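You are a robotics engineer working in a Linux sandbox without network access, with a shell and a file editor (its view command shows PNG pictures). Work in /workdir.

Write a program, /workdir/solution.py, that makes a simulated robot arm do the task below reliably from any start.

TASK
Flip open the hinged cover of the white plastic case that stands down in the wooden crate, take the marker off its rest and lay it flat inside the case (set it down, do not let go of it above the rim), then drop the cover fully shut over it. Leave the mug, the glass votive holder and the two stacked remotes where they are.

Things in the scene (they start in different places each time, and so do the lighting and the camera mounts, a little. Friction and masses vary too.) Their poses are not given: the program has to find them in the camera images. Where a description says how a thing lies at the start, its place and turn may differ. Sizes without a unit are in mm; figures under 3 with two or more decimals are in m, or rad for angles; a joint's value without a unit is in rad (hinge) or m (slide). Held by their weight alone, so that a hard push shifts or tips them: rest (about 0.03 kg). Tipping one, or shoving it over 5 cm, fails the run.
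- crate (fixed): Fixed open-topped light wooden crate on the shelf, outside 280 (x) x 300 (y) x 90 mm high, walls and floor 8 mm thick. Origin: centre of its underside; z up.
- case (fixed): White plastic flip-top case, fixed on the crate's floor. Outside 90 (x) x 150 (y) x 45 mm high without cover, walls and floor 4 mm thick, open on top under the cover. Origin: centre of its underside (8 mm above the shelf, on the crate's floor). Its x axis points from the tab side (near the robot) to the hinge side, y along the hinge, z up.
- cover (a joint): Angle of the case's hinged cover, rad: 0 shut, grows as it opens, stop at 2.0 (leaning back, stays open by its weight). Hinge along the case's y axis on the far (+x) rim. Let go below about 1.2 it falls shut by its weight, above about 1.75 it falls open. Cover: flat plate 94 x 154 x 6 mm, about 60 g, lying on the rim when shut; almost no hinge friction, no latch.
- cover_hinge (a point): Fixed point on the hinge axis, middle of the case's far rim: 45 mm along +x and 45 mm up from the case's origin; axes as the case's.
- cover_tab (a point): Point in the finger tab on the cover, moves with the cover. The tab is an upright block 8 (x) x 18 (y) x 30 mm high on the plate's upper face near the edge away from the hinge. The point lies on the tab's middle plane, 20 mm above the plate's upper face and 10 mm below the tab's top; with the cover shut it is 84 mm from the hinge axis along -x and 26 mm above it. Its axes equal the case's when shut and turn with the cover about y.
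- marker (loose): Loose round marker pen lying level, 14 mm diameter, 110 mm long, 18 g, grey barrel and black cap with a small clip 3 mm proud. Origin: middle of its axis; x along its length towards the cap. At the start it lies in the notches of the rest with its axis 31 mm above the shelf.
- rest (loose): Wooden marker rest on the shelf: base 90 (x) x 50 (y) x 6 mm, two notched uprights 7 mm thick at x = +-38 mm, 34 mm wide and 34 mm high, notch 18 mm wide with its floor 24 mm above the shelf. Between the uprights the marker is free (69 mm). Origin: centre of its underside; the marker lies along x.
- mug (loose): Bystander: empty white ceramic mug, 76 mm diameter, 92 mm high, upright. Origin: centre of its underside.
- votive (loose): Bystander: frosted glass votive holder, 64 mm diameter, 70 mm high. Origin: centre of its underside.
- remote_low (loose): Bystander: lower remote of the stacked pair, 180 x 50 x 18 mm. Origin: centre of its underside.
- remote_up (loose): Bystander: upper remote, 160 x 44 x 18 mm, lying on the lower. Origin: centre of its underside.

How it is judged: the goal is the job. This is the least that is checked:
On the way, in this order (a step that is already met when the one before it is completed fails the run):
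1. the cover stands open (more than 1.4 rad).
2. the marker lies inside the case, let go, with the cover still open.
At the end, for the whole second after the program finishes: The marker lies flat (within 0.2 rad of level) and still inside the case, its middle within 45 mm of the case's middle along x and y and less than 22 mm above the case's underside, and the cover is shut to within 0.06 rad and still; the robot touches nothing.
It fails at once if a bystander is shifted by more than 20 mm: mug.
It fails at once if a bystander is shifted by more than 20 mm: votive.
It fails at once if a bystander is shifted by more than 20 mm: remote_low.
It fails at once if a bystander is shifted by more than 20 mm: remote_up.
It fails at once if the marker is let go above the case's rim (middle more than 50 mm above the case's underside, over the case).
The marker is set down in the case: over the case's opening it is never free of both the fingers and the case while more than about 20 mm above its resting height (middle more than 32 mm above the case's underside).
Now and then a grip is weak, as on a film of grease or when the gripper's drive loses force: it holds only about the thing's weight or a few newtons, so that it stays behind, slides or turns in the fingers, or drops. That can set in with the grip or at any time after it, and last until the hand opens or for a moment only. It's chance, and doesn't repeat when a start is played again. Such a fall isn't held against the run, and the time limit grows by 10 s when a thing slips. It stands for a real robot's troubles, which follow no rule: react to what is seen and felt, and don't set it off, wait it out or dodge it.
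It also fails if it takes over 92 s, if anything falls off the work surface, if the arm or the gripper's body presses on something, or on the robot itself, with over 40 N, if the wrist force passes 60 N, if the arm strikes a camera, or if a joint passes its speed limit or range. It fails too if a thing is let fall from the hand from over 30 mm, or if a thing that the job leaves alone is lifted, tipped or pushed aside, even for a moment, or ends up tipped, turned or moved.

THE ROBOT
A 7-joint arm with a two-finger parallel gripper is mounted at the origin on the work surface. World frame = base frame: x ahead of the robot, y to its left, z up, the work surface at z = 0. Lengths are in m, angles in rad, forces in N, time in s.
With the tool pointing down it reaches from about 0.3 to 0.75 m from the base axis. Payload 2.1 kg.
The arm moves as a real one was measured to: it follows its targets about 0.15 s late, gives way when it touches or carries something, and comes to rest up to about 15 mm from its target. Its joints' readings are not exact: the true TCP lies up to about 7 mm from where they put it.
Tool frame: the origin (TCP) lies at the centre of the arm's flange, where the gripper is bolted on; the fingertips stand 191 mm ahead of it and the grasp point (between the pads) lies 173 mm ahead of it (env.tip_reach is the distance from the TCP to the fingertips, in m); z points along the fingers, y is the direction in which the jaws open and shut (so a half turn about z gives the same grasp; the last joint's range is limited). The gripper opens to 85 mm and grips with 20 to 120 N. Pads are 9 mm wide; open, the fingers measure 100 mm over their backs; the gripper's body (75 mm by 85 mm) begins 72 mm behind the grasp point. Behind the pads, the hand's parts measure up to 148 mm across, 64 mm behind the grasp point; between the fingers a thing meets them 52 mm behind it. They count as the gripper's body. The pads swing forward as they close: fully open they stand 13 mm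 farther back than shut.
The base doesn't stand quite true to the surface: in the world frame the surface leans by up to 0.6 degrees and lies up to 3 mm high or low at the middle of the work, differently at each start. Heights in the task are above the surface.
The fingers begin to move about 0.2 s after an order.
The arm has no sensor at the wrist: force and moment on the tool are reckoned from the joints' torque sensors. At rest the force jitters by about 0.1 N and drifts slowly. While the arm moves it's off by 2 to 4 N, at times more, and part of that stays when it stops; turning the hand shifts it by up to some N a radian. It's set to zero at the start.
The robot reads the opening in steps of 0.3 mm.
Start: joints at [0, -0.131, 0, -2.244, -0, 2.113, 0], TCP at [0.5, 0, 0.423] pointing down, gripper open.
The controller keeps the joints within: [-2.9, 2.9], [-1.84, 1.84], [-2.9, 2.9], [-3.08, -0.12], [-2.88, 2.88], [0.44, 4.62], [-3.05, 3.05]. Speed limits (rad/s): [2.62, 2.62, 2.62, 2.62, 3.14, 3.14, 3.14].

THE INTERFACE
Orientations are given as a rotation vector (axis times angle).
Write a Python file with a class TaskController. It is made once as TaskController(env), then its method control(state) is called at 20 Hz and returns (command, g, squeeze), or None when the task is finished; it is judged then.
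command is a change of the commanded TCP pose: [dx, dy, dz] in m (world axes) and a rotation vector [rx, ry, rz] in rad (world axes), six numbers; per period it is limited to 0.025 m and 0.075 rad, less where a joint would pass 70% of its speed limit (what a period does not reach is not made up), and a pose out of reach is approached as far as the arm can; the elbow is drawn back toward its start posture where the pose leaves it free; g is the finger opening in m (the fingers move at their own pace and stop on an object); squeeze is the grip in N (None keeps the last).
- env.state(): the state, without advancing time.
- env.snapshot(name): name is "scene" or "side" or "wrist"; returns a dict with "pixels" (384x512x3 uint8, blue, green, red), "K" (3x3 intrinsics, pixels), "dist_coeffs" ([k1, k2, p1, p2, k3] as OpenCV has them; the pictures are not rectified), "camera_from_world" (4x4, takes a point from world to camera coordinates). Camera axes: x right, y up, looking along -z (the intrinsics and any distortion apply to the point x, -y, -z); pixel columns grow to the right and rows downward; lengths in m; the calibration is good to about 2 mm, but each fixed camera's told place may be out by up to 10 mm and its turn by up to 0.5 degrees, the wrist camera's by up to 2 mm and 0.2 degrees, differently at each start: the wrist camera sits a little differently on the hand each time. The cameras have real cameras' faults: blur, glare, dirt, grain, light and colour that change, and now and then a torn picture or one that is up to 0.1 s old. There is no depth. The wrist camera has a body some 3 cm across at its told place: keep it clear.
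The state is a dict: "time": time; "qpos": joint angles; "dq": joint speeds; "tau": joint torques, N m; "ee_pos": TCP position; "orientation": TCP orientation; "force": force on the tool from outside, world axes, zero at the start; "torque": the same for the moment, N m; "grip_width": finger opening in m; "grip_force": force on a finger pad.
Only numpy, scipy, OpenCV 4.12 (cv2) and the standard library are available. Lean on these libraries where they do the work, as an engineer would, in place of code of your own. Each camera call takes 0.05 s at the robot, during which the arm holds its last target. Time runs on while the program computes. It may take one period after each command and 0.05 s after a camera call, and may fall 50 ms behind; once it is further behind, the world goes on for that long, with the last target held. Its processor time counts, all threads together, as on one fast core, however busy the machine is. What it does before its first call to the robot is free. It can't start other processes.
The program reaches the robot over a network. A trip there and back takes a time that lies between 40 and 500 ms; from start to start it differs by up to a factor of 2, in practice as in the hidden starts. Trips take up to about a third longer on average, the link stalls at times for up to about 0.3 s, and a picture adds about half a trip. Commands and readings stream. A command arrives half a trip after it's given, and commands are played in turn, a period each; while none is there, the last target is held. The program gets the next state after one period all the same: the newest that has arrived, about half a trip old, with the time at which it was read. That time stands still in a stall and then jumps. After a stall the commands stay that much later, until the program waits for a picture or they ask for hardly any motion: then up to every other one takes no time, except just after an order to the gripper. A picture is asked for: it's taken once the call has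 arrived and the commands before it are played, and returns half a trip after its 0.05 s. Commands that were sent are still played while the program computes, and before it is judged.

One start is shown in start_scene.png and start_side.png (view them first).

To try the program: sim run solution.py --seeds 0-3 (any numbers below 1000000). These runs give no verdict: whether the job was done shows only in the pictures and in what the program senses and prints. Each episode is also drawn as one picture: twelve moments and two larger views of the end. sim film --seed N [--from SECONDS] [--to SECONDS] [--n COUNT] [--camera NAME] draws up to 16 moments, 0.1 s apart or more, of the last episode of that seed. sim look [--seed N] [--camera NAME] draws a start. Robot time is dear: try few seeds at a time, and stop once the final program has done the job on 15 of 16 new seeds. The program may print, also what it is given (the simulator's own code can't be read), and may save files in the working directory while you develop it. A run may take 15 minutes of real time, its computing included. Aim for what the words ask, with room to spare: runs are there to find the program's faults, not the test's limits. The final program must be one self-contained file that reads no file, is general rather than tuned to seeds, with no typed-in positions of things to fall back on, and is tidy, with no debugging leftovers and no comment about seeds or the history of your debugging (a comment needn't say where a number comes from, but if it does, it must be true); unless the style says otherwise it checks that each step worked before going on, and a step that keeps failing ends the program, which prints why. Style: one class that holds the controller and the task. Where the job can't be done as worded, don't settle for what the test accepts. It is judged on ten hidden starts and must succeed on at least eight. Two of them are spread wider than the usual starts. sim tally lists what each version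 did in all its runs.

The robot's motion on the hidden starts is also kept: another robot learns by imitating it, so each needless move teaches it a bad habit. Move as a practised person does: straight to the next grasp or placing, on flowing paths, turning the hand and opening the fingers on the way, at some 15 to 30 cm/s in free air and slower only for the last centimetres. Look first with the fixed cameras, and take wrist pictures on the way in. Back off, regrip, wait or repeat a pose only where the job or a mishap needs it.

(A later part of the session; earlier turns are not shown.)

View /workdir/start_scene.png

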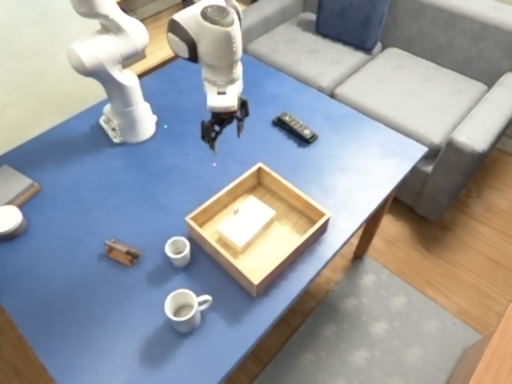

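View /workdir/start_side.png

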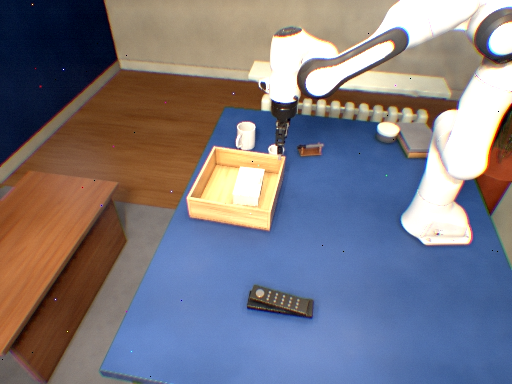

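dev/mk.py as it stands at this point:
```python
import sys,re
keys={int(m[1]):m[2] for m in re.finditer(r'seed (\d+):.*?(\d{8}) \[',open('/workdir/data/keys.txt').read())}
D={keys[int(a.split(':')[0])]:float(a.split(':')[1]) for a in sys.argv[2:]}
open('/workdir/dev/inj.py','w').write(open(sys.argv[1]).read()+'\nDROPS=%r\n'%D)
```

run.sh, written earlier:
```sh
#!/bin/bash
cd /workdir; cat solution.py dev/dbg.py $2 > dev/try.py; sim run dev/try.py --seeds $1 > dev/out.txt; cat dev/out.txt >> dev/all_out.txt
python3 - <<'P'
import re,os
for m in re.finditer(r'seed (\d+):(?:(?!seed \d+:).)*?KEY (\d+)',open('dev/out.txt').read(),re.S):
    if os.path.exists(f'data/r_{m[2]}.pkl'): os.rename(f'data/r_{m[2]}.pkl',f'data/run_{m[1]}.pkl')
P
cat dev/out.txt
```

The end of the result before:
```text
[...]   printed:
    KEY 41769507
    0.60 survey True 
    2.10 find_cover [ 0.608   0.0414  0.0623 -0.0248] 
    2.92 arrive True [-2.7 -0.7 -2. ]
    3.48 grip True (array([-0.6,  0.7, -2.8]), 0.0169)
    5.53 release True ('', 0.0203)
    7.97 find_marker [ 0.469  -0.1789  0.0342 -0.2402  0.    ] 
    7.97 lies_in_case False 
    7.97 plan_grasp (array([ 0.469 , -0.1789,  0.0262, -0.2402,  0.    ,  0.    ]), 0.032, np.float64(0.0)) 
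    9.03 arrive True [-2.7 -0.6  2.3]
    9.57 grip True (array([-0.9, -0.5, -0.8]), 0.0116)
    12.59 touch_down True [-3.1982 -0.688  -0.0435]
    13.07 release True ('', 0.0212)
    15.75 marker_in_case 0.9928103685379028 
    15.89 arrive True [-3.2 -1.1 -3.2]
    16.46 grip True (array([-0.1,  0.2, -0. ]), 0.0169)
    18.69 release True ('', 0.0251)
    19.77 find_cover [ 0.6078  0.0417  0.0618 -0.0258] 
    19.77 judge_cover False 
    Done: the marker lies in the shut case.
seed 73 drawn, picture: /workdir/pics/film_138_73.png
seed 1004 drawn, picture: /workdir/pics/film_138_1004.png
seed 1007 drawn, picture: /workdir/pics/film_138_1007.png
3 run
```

```bash
cd /workdir && python3 - <<'E'
import pickle,glob,numpy as np
for f in sorted(glob.glob('data/run_*.pkl')):
    d=pickle.load(open(f,'rb')); F=np.array([np.linalg.norm(l[0]['force']) for l in d['log']]); B=np.array([l[2][:3] for l in d['log']])
    print(f[9:-4],'F p50 %.1f p95 %.1f max %.1f bias %.0f |'%(*np.percentile(F,[50,95,100]),1000*np.abs(B).max()),end=' ')
E
echo; python3 dev/mk.py dev/tabslip.py 12:1.3; cat dev/tabslip.py; dev/run.sh 12 dev/inj.py | grep -v -e arrive; python3 dev/mk.py dev/drop.py 30:0.08 31:-0.015; dev/run.sh 30,31 dev/inj.py | grep -v arrive
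```

```text
0 F p50 2.7 p95 6.9 max 13.4 bias 12 | 1 F p50 2.8 p95 7.4 max 21.4 bias 12 | 10 F p50 2.8 p95 11.8 max 15.3 bias 7 | 1004 F p50 2.2 p95 5.6 max 8.8 bias 4 | 1007 F p50 2.6 p95 6.5 max 23.0 bias 5 | 11 F p50 2.4 p95 5.6 max 7.1 bias 4 | 12 F p50 3.1 p95 6.1 max 17.2 bias 5 | 13 F p50 2.9 p95 5.9 max 15.9 bias 4 | 14 F p50 2.3 p95 7.1 max 19.9 bias 7 | 15 F p50 3.0 p95 5.2 max 11.6 bias 4 | 16 F p50 2.3 p95 5.0 max 8.8 bias 6 | 17 F p50 2.5 p95 6.6 max 28.8 bias 5 | 18 F p50 2.5 p95 5.7 max 8.2 bias 4 | 19 F p50 2.9 p95 6.4 max 24.4 bias 5 | 2 F p50 2.4 p95 6.6 max 21.8 bias 5 | 20 F p50 3.0 p95 6.3 max 10.8 bias 4 | 21 F p50 2.5 p95 5.9 max 20.3 bias 5 | 22 F p50 2.3 p95 6.4 max 13.2 bias 5 | 23 F p50 2.7 p95 6.7 max 16.7 bias 4 | 3 F p50 3.1 p95 7.0 max 19.3 bias 8 | 4 F p50 3.3 p95 6.6 max 12.9 bias 6 | 5 F p50 3.1 p95 7.2 max 14.0 bias 12 | 6 F p50 3.4 p95 10.2 max 13.9 bias 6 | 7 F p50 2.4 p95 18.4 max 60.2 bias 20 | 73 F p50 2.6 p95 6.9 max 9.8 bias 5 | 8 F p50 3.0 p95 8.4 max 10.4 bias 6 | 9 F p50 3.0 p95 9.7 max 25.8 bias 7 | 

_swing=TaskController.swing_cover
def _swing_slip(s,start,end):
    done=s.__dict__.setdefault('_done',set()); a=DROPS[s._key]; a=a if start==0 else 3.0-a*1.0 if a>1.1 else 1.93
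    g=_swing(s,start,end); t=None if start not in done else 99; done.add(start); gripped=False
    while True:
        try: next(g)
        except StopIteration as e: return e.value
        gripped=gripped or s.jaws==0.0
        p=(s.plan[:3]+[0,0,TAB_DEPTH]-place(s.case,HINGE))@turn(s.case[3]); ang=np.arctan2(p[2],-p[0])-np.arctan2(26,84)
        if t is None and gripped and s.moves and (ang>a if start==0 else ang<a): t=0; print('INJECT',ang)
        if t is not None and t<99:
            t+=1; s.jaws=0.03 if t<=5 else 0.0
            if t>5: t=99
        yield
TaskController.swing_cover=_swing_slip
seed 12: ran (24.83 s, 0.09 s of it while the program computed)
  peaks (forces smoothed over 0.04 s; joint_speed as a share of its limit): {'wrist_N': 17.01, 'joint_speed': 0.41}
  printed:
    KEY 41323906
    0.48 survey True 
    1.79 find_cover [ 0.4701  0.0671  0.0599 -0.2947] 
    3.14 grip True (array([-0.9,  0.4, -1.4]), 0.0169)
    INJECT 1.3268750000000007
    The tab slipped while the cover was being opened.
    6.01 find_cover [ 0.4696  0.0669  0.0611 -0.2945] 
    6.01 judge_cover False 
    7.91 grip True (array([-2.2,  0.4, -2.8]), 0.0169)
    10.01 release True ('', 0.0228)
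    12.55 find_marker [ 0.594  -0.3101  0.0367  0.079   0.    ] 
    12.55 lies_in_case False 
    12.55 plan_grasp (array([ 0.594 , -0.3101,  0.0287,  0.079 ,  0.    ,  0.    ]), 0.032, np.float64(0.0)) 
    14.20 grip True (array([-0.2,  1. , -2.7]), 0.0116)
    18.09 touch_down True [-4.0285  0.7612  0.2263]
    18.55 release True ('', 0.0237)
    21.20 marker_in_case 0.993817925453186 
    21.70 grip True (array([-0.9,  0.1, -2.5]), 0.0169)
    INJECT 1.6808981111573869
    The tab slipped while the cover was being shut.
    23.48 find_cover [ 0.4696  0.067   0.0609 -0.2945] 
    23.48 judge_cover False 
    Done: the marker lies in the shut case.
seed 12 drawn, picture: /workdir/pics/film_139_12.png
1 run
seed 30: ran (28.93 s, 0.58 s of it while the program computed)
  peaks (forces smoothed over 0.04 s; joint_speed as a share of its limit): {'wrist_N': 11.41, 'joint_speed': 0.55}
  printed:
    KEY 42970013
    0.52 survey True 
    2.14 find_cover [ 0.5762  0.2089  0.0559 -0.1735] 
    3.96 grip True (array([ 0.1,  0.3, -1.5]), 0.0169)
    6.15 release True ('', 0.0217)
    8.89 find_marker [ 0.5237 -0.1441  0.0302  0.5065  0.    ] 
    8.89 lies_in_case False 
    8.89 plan_grasp (array([ 0.5237, -0.1441,  0.0222,  0.5065,  0.    ,  0.    ]), 0.032, np.float64(0.0)) 
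    10.45 grip True (array([-1. ,  0.2, -0.9]), 0.0116)
    INJECT 0.08
    11.85 touch_down False [ -38.0552 -223.9731  118.8151]
    The marker slipped from the fingers.
    13.22 find_marker [ 0.5502  0.0016  0.0055  0.0582 -0.    ] 
    13.22 lies_in_case False 
    13.22 search_marker False 
    15.05 find_marker [ 0.5507  0.0003  0.0055  0.0527 -0.    ] 
    15.05 lies_in_case False 
    15.05 plan_grasp (array([ 0.5506,  0.0027, -0.0021,  0.0527, -0.    ,  0.3   ]), 0.021, np.float64(0.0)) 
    17.68 touch_down True [ 0.7544 -1.3115  6.4145]
    18.12 grip True (array([2.4, 0.1, 0.7]), 0.0113)
    20.73 touch_down True [-4.7664 -1.3716  7.5779]
    21.23 release True ('', 0.0234)
    23.92 marker_in_case 0.9618366360664368 
    24.68 grip True (array([ 0.5, -0.4,  1.2]), 0.0169)
    26.73 release True ('', 0.024)
    27.60 find_cover [ 0.5764  0.2086  0.0561 -0.1733] 
    27.60 judge_cover False 
    Done: the marker lies in the shut case.
seed 31: ran (27.39 s, 1.43 s of it while the program computed)
  peaks (forces smoothed over 0.04 s; joint_speed as a share of its limit): {'wrist_N': 13.69, 'joint_speed': 0.58}
  printed:
    KEY 40093965
    0.44 survey True 
    1.68 find_cover [ 0.4656 -0.0032  0.0598 -0.1808] 
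    3.23 grip True (array([-0.6, -2.2,  0.2]), 0.0169)
    5.28 release True ('', 0.0228)
    7.16 find_marker [ 0.5403 -0.2404  0.0322  0.7162  0.    ] 
    7.16 lies_in_case False 
    7.16 plan_grasp (array([ 0.5403, -0.2404,  0.0242,  0.7162,  0.    ,  0.    ]), 0.032, np.float64(0.0)) 
    8.71 grip True (array([-0.8,  0.8, -1.5]), 0.0116)
    INJECT -0.015
    10.74 touch_down False [ -0.2157  -3.2798 121.6431]
    The marker slipped from the fingers.
    12.36 find_marker None 
    12.36 find_marker None 
    12.36 marker_in_case 0.48757356405258173 
    14.56 find_marker None 
    14.56 find_marker None 
    16.47 find_marker None 
    16.47 find_marker None 
    16.47 marker_in_case 0.6419224739074707 
    18.93 find_marker None 
    18.93 find_marker None 
    The marker is not plain to see; it is taken to be in the case, as it lies nowhere around.
    18.93 search_marker True 
    23.01 grip True (array([-2.5, -2.4,  0.8]), 0.0169)
    25.11 release True ('', 0.0203)
    26.06 find_cover [ 0.4653 -0.003   0.0594 -0.1775] 
    26.06 judge_cover False 
    Done: the marker lies in the shut case.
seed 30 drawn, picture: /workdir/pics/film_141_30.png
seed 31 drawn, picture: /workdir/pics/film_141_31.png
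2 run
```

View /workdir/pics/film_141_31.png

View /workdir/pics/film_139_12.png

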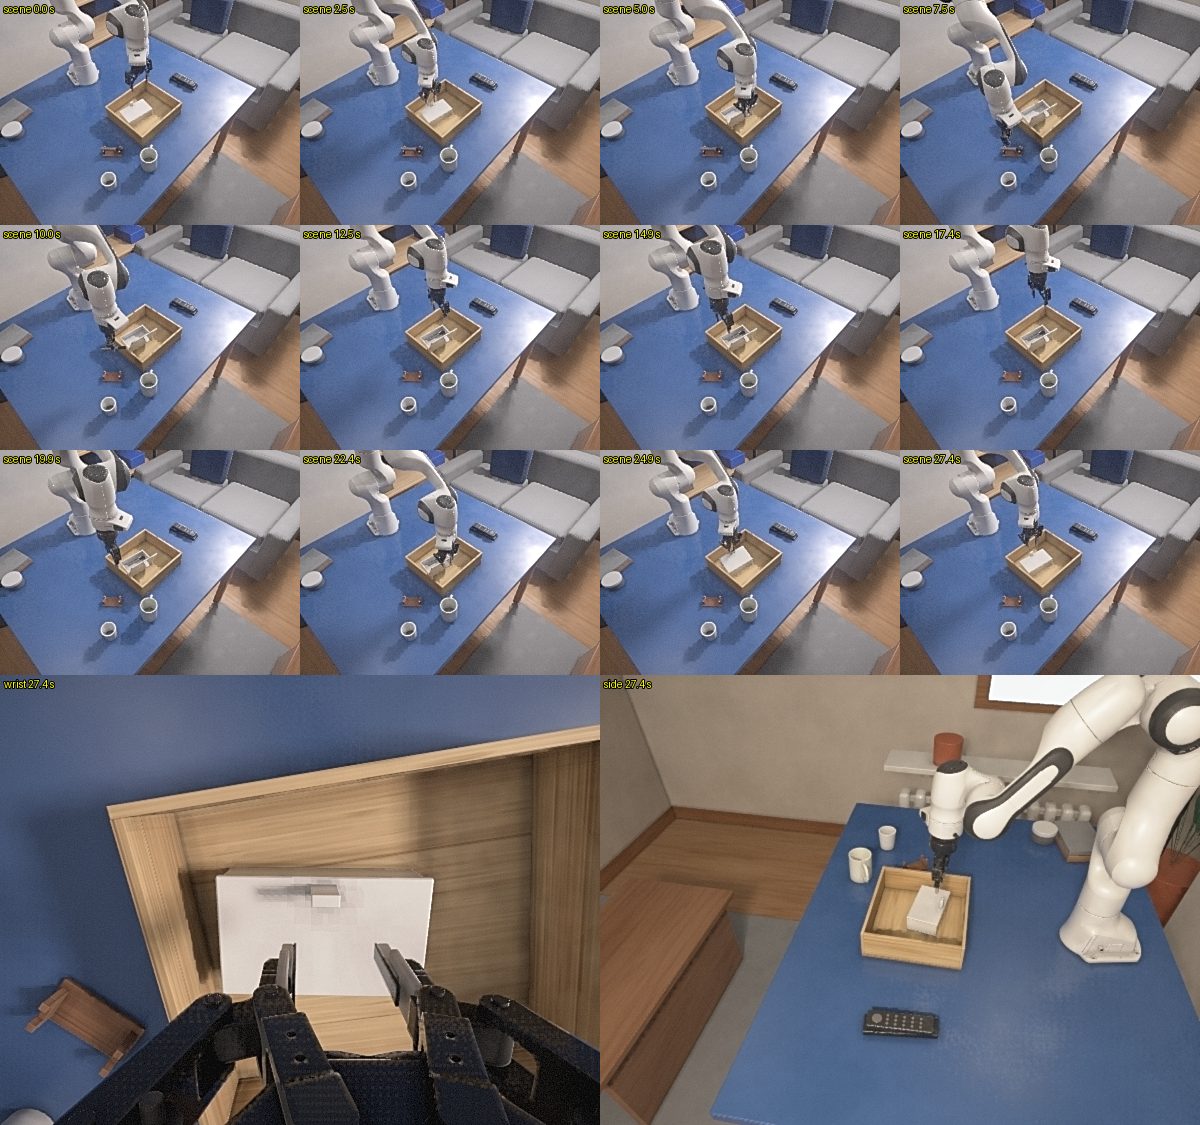

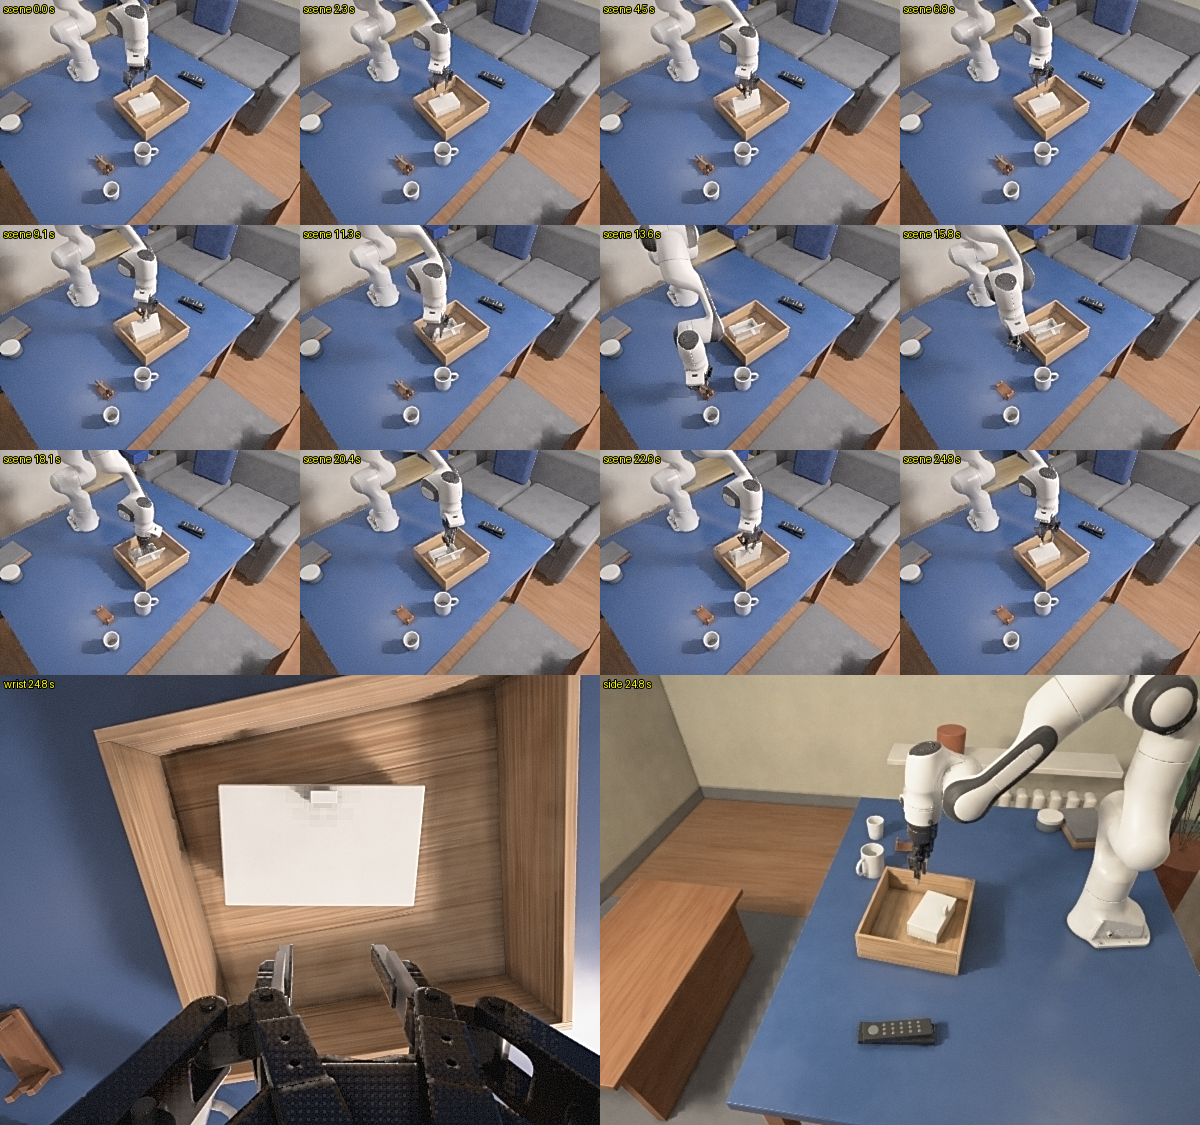

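```bash
cd /workdir && md5sum solution.py && sim run solution.py --seeds 2000-2007 | tee dev/final1.txt
```

```text
840d020ac58256105807b94a61767476  solution.py
seed 2000: ran (19.57 s, 0.1 s of it while the program computed)
  peaks (forces smoothed over 0.04 s; joint_speed as a share of its limit): {'wrist_N': 12.89, 'joint_speed': 0.41}
  printed:
    Done: the marker lies in the shut case.
seed 2001: ran (22.08 s, 0.14 s of it while the program computed)
  peaks (forces smoothed over 0.04 s; joint_speed as a share of its limit): {'wrist_N': 15.05, 'joint_speed': 0.57}
  printed:
    Done: the marker lies in the shut case.
seed 2002: ran (22.72 s, 0.15 s of it while the program computed)
  peaks (forces smoothed over 0.04 s; joint_speed as a share of its limit): {'wrist_N': 7.22, 'joint_speed': 0.49}
  printed:
    Done: the marker lies in the shut case.
seed 2003: ran (22.39 s, 0.14 s of it while the program computed)
  peaks (forces smoothed over 0.04 s; joint_speed as a share of its limit): {'wrist_N': 15.68, 'joint_speed': 0.43}
  printed:
    Done: the marker lies in the shut case.
seed 2004: ran (23.32 s, 0.12 s of it while the program computed)
  peaks (forces smoothed over 0.04 s; joint_speed as a share of its limit): {'wrist_N': 11.72, 'joint_speed': 0.5}
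  printed:
    Done: the marker lies in the shut case.
seed 2005: ran (24.73 s, 0.12 s of it while the program computed)
  peaks (forces smoothed over 0.04 s; joint_speed as a share of its limit): {'wrist_N': 23.6, 'joint_speed': 0.44}
  printed:
    Done: the marker lies in the shut case.
seed 2006: ran (23.92 s, 0.13 s of it while the program computed)
  peaks (forces smoothed over 0.04 s; joint_speed as a share of its limit): {'wrist_N': 16.16, 'joint_speed': 0.49}
  printed:
    Done: the marker lies in the shut case.
seed 2007: ran (21.22 s, 0.13 s of it while the program computed)
  peaks (forces smoothed over 0.04 s; joint_speed as a share of its limit): {'wrist_N': 11.04, 'joint_speed': 0.54}
  printed:
    Done: the marker lies in the shut case.
seed 2000 drawn, picture: /workdir/pics/film_149_2000.png
seed 2001 drawn, picture: /workdir/pics/film_149_2001.png
seed 2002 drawn, picture: /workdir/pics/film_149_2002.png
seed 2003 drawn, picture: /workdir/pics/film_149_2003.png
seed 2004 drawn, picture: /workdir/pics/film_149_2004.png
seed 2005 drawn, picture: /workdir/pics/film_149_2005.png
seed 2006 drawn, picture: /workdir/pics/film_149_2006.png
seed 2007 drawn, picture: /workdir/pics/film_149_2007.png
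8 run
```

```bash
cd /workdir && dev/run.sh 2005; python3 - <<'E'
import pickle,numpy as np
np.set_printoptions(precision=1,suppress=True,linewidth=200)
d=pickle.load(open('data/run_2005.pkl','rb'))
for st,plan,bias,hand,jaws,tg in d['log']:
    if np.linalg.norm(st['force'])>9: print('%.2f'%st['time'],st['force'],hand[:3]*1000,plan[:3]*1000,round(st['grip_width']*1000,1))
E
```

View /workdir/pics/film_149_2005.png

```text
seed 2005: ran (24.73 s, 0.13 s of it while the program computed)
  peaks (forces smoothed over 0.04 s; joint_speed as a share of its limit): {'wrist_N': 23.8, 'joint_speed': 0.44}
  printed:
    KEY 41837377
    0.62 survey True 
    2.31 find_cover [0.4511 0.2036 0.0584 0.2012] 
    3.16 arrive True [-1.4 -2.  -0.6]
    3.68 grip True (array([-0. , -1.8, -2. ]), 0.0169)
    5.80 release True ('', 0.0228)
    9.74 find_marker [ 0.341  -0.3399  0.0259 -0.3178  0.    ] 
    9.74 lies_in_case False 
    9.74 plan_grasp (array([ 0.341 , -0.3399,  0.0179, -0.3178,  0.    ,  0.    ]), 0.032, np.float64(0.0)) 
    10.92 arrive True [-3.3  0.5  0.5]
    11.60 grip True (array([-1.1,  0.2, -0.8]), 0.0116)
    15.79 touch_down True [-3.3705  0.4166  0.7359]
    16.30 release True ('', 0.0234)
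    19.01 marker_in_case 0.9954588413238525 
    19.41 arrive True [-0.2  1.  -3.5]
    19.96 grip True (array([ 1.3, -1.7, -1.2]), 0.0169)
    22.26 release True ('', 0.0265)
    23.37 find_cover [0.4509 0.204  0.0582 0.2042] 
    23.37 judge_cover False 
    Done: the marker lies in the shut case.
seed 2005 drawn, picture: /workdir/pics/film_150_2005.png
1 run
3.66 [-7.3 -4.9  9.3] [413.2 194.6  66.2] [412.9 195.8  68.4] 16.9
3.68 [-10.7   6.6   4.3] [413.3 194.   66.4] [412.9 195.8  68.4] 16.9
15.79 [-5.4 -1.4  9.5] [447.8 204.   12.1] [451.1 203.6   7.2] 11.6
15.85 [-6.2 -1.6 11.3] [447.8 204.   12.1] [451.1 203.6  10.8] 11.6
15.90 [-6.4 -0.7 12.9] [447.7 204.   12. ] [451.1 203.6  12.6] 11.6
15.94 [-6.8 -0.5 13.3] [447.7 204.   12. ] [451.1 203.6  12.6] 11.6
16.00 [-7.3 -0.2 14.4] [447.7 204.   12. ] [451.1 203.6  12.6] 11.6
16.05 [-7.9 -0.7 15.6] [447.7 203.9  12. ] [451.1 203.6  12.6] 11.6
16.08 [-8.4 -0.4 16.1] [447.7 203.9  11.9] [451.1 203.6  12.6] 11.6
16.14 [-6.9 -0.7 13.8] [447.7 203.9  12. ] [451.1 203.6  12.6] 11.6
16.20 [-4.2 -0.5  9.1] [447.7 204.   12.1] [451.1 203.6  12.6] 11.6
16.24 [-8.4 -1.4 11.5] [447.5 204.   12. ] [451.1 203.6  12.6] 14.9
16.30 [-14.1  -3.6  13.4] [443.7 203.3  11.9] [451.1 203.6  12.9] 23.4
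16.55 [-5.6 -2.8  7.4] [444.7 202.5  11.7] [451.1 203.6  50.9] 25.9
16.59 [-5.6 -2.2  8.3] [444.7 202.4  11.7] [451.1 203.6  63.6] 25.9
16.65 [-5.3 -2.   7.5] [444.7 202.4  11.8] [451.1 203.6  76.3] 25.9
```

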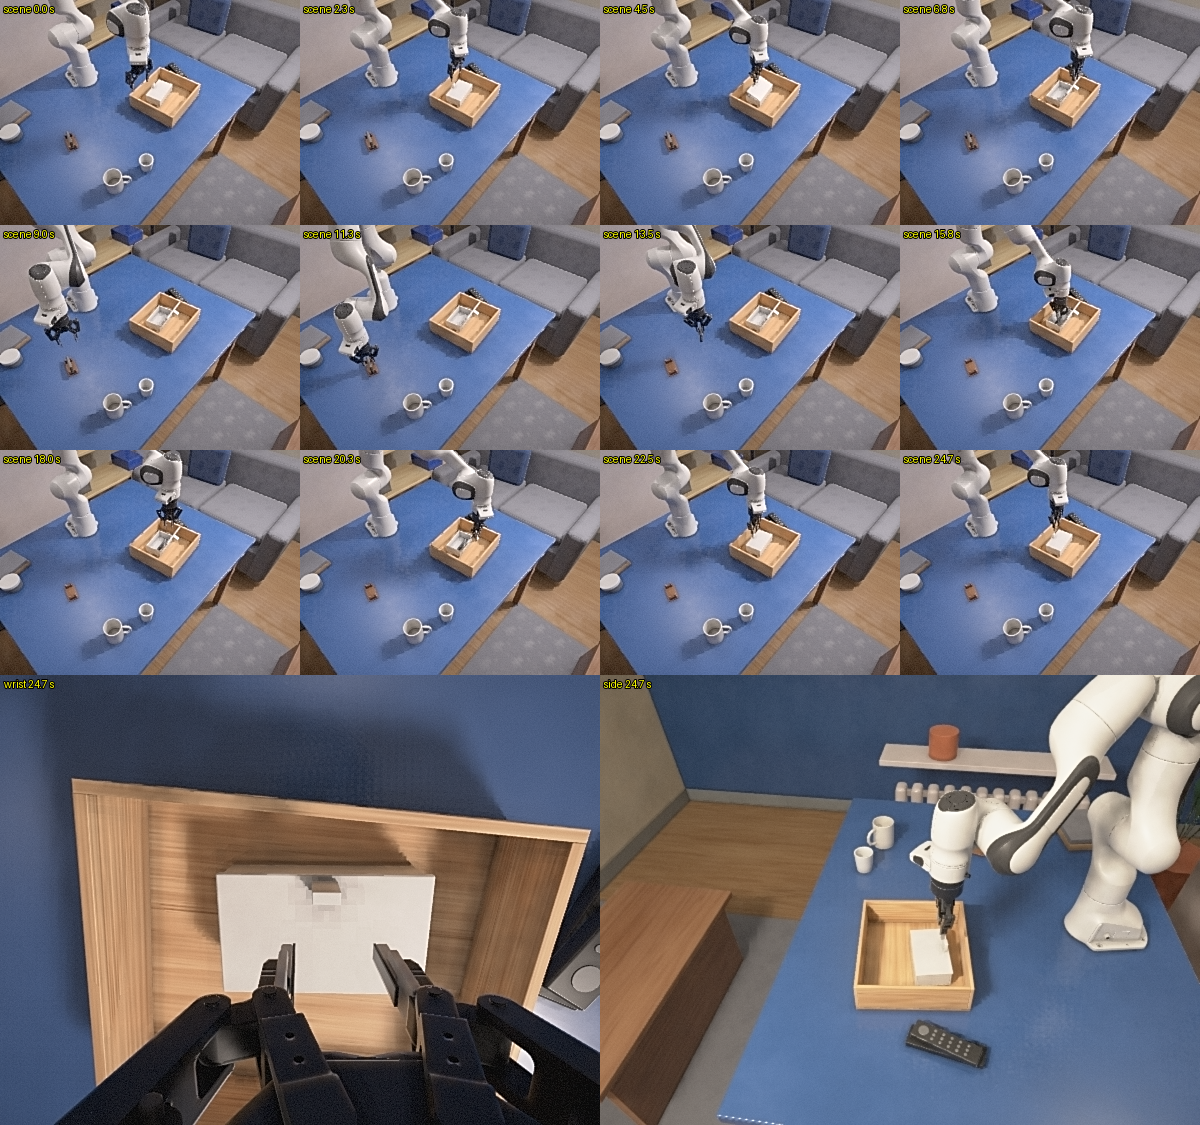

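```bash
cd /workdir && md5sum solution.py && sim run solution.py --seeds 2008-2015 | tee dev/final2.txt
```

```text
840d020ac58256105807b94a61767476  solution.py
seed 2008: ran (23.67 s, 0.12 s of it while the program computed)
  peaks (forces smoothed over 0.04 s; joint_speed as a share of its limit): {'wrist_N': 17.88, 'joint_speed': 0.47}
  printed:
    Done: the marker lies in the shut case.
seed 2009: ran (21.11 s, 0.1 s of it while the program computed)
  peaks (forces smoothed over 0.04 s; joint_speed as a share of its limit): {'wrist_N': 11.91, 'joint_speed': 0.6}
  printed:
    Done: the marker lies in the shut case.
seed 2010: ran (24.26 s, 0.15 s of it while the program computed)
  peaks (forces smoothed over 0.04 s; joint_speed as a share of its limit): {'wrist_N': 17.01, 'joint_speed': 0.44}
  printed:
    Done: the marker lies in the shut case.
seed 2011: ran (21.67 s, 0.15 s of it while the program computed)
  peaks (forces smoothed over 0.04 s; joint_speed as a share of its limit): {'wrist_N': 15.4, 'joint_speed': 0.54}
  printed:
    Done: the marker lies in the shut case.
seed 2012: ran (22.09 s, 0.12 s of it while the program computed)
  peaks (forces smoothed over 0.04 s; joint_speed as a share of its limit): {'wrist_N': 14.71, 'joint_speed': 0.45}
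  printed:
    Done: the marker lies in the shut case.
seed 2013: ran (21.25 s, 0.08 s of it while the program computed)
  peaks (forces smoothed over 0.04 s; joint_speed as a share of its limit): {'wrist_N': 9.88, 'joint_speed': 0.61}
  printed:
    Done: the marker lies in the shut case.
seed 2014: ran (22.53 s, 0.12 s of it while the program computed)
  peaks (forces smoothed over 0.04 s; joint_speed as a share of its limit): {'wrist_N': 20.61, 'joint_speed': 0.43}
  printed:
    Done: the marker lies in the shut case.
seed 2015: ran (23.22 s, 0.13 s of it while the program computed)
  peaks (forces smoothed over 0.04 s; joint_speed as a share of its limit): {'wrist_N': 16.07, 'joint_speed': 0.41}
  printed:
    Done: the marker lies in the shut case.
seed 2008 drawn, picture: /workdir/pics/film_158_2008.png
seed 2009 drawn, picture: /workdir/pics/film_158_2009.png
seed 2010 drawn, picture: /workdir/pics/film_158_2010.png
seed 2011 drawn, picture: /workdir/pics/film_158_2011.png
seed 2012 drawn, picture: /workdir/pics/film_158_2012.png
seed 2013 drawn, picture: /workdir/pics/film_158_2013.png
seed 2014 drawn, picture: /workdir/pics/film_158_2014.png
seed 2015 drawn, picture: /workdir/pics/film_158_2015.png
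8 run
```

```bash
cd /workdir && cat dev/final1.txt dev/final2.txt | python3 -c "
import sys,re,subprocess,cv2,numpy as np
t=sys.stdin.read(); T={int(m[1]):float(m[2]) for m in re.finditer(r'seed (\d+): ran \(([\d.]+)',t)}
P={int(m[1]):m[2] for m in re.finditer(r'seed (\d+) drawn, picture: (\S+)',t)}
ims=[]
for s in T:
    im=cv2.imread(P[s]); a=im[0:225,0:300]; b=im[450:675,900:1200]; w=cv2.resize(im[675:,:600],(300,225),interpolation=cv2.INTER_AREA)
    r=np.hstack([b,np.clip(3*cv2.absdiff(a,b).astype(int),0,255).astype(np.uint8),w]); cv2.putText(r,str(s),(100,20),0,.7,(0,255,0),2); ims.append(r)
cv2.imwrite('pics/ends.png',np.vstack([np.hstack(ims[i:i+2]) for i in range(0,16,2)]))
for s in T:
    print(subprocess.run(f'sim film --seed {s} --from {T[s]-5.4:.1f} --to {T[s]-5.0:.1f} --n 2 --camera wrist',shell=True,capture_output=True,text=True).stdout.strip())
" | tee dev/films.txt
```

View /workdir/pics/ends.png

```text
picture: /workdir/pics/part_1_2000.png
picture: /workdir/pics/part_2_2001.png
picture: /workdir/pics/part_3_2002.png
picture: /workdir/pics/part_4_2003.png
picture: /workdir/pics/part_5_2004.png
picture: /workdir/pics/part_6_2005.png
picture: /workdir/pics/part_7_2006.png
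picture: /workdir/pics/part_8_2007.png
picture: /workdir/pics/part_9_2008.png
picture: /workdir/pics/part_10_2009.png
picture: /workdir/pics/part_11_2010.png
picture: /workdir/pics/part_12_2011.png
picture: /workdir/pics/part_13_2012.png
picture: /workdir/pics/part_14_2013.png
picture: /workdir/pics/part_15_2014.png
picture: /workdir/pics/part_16_2015.png
```

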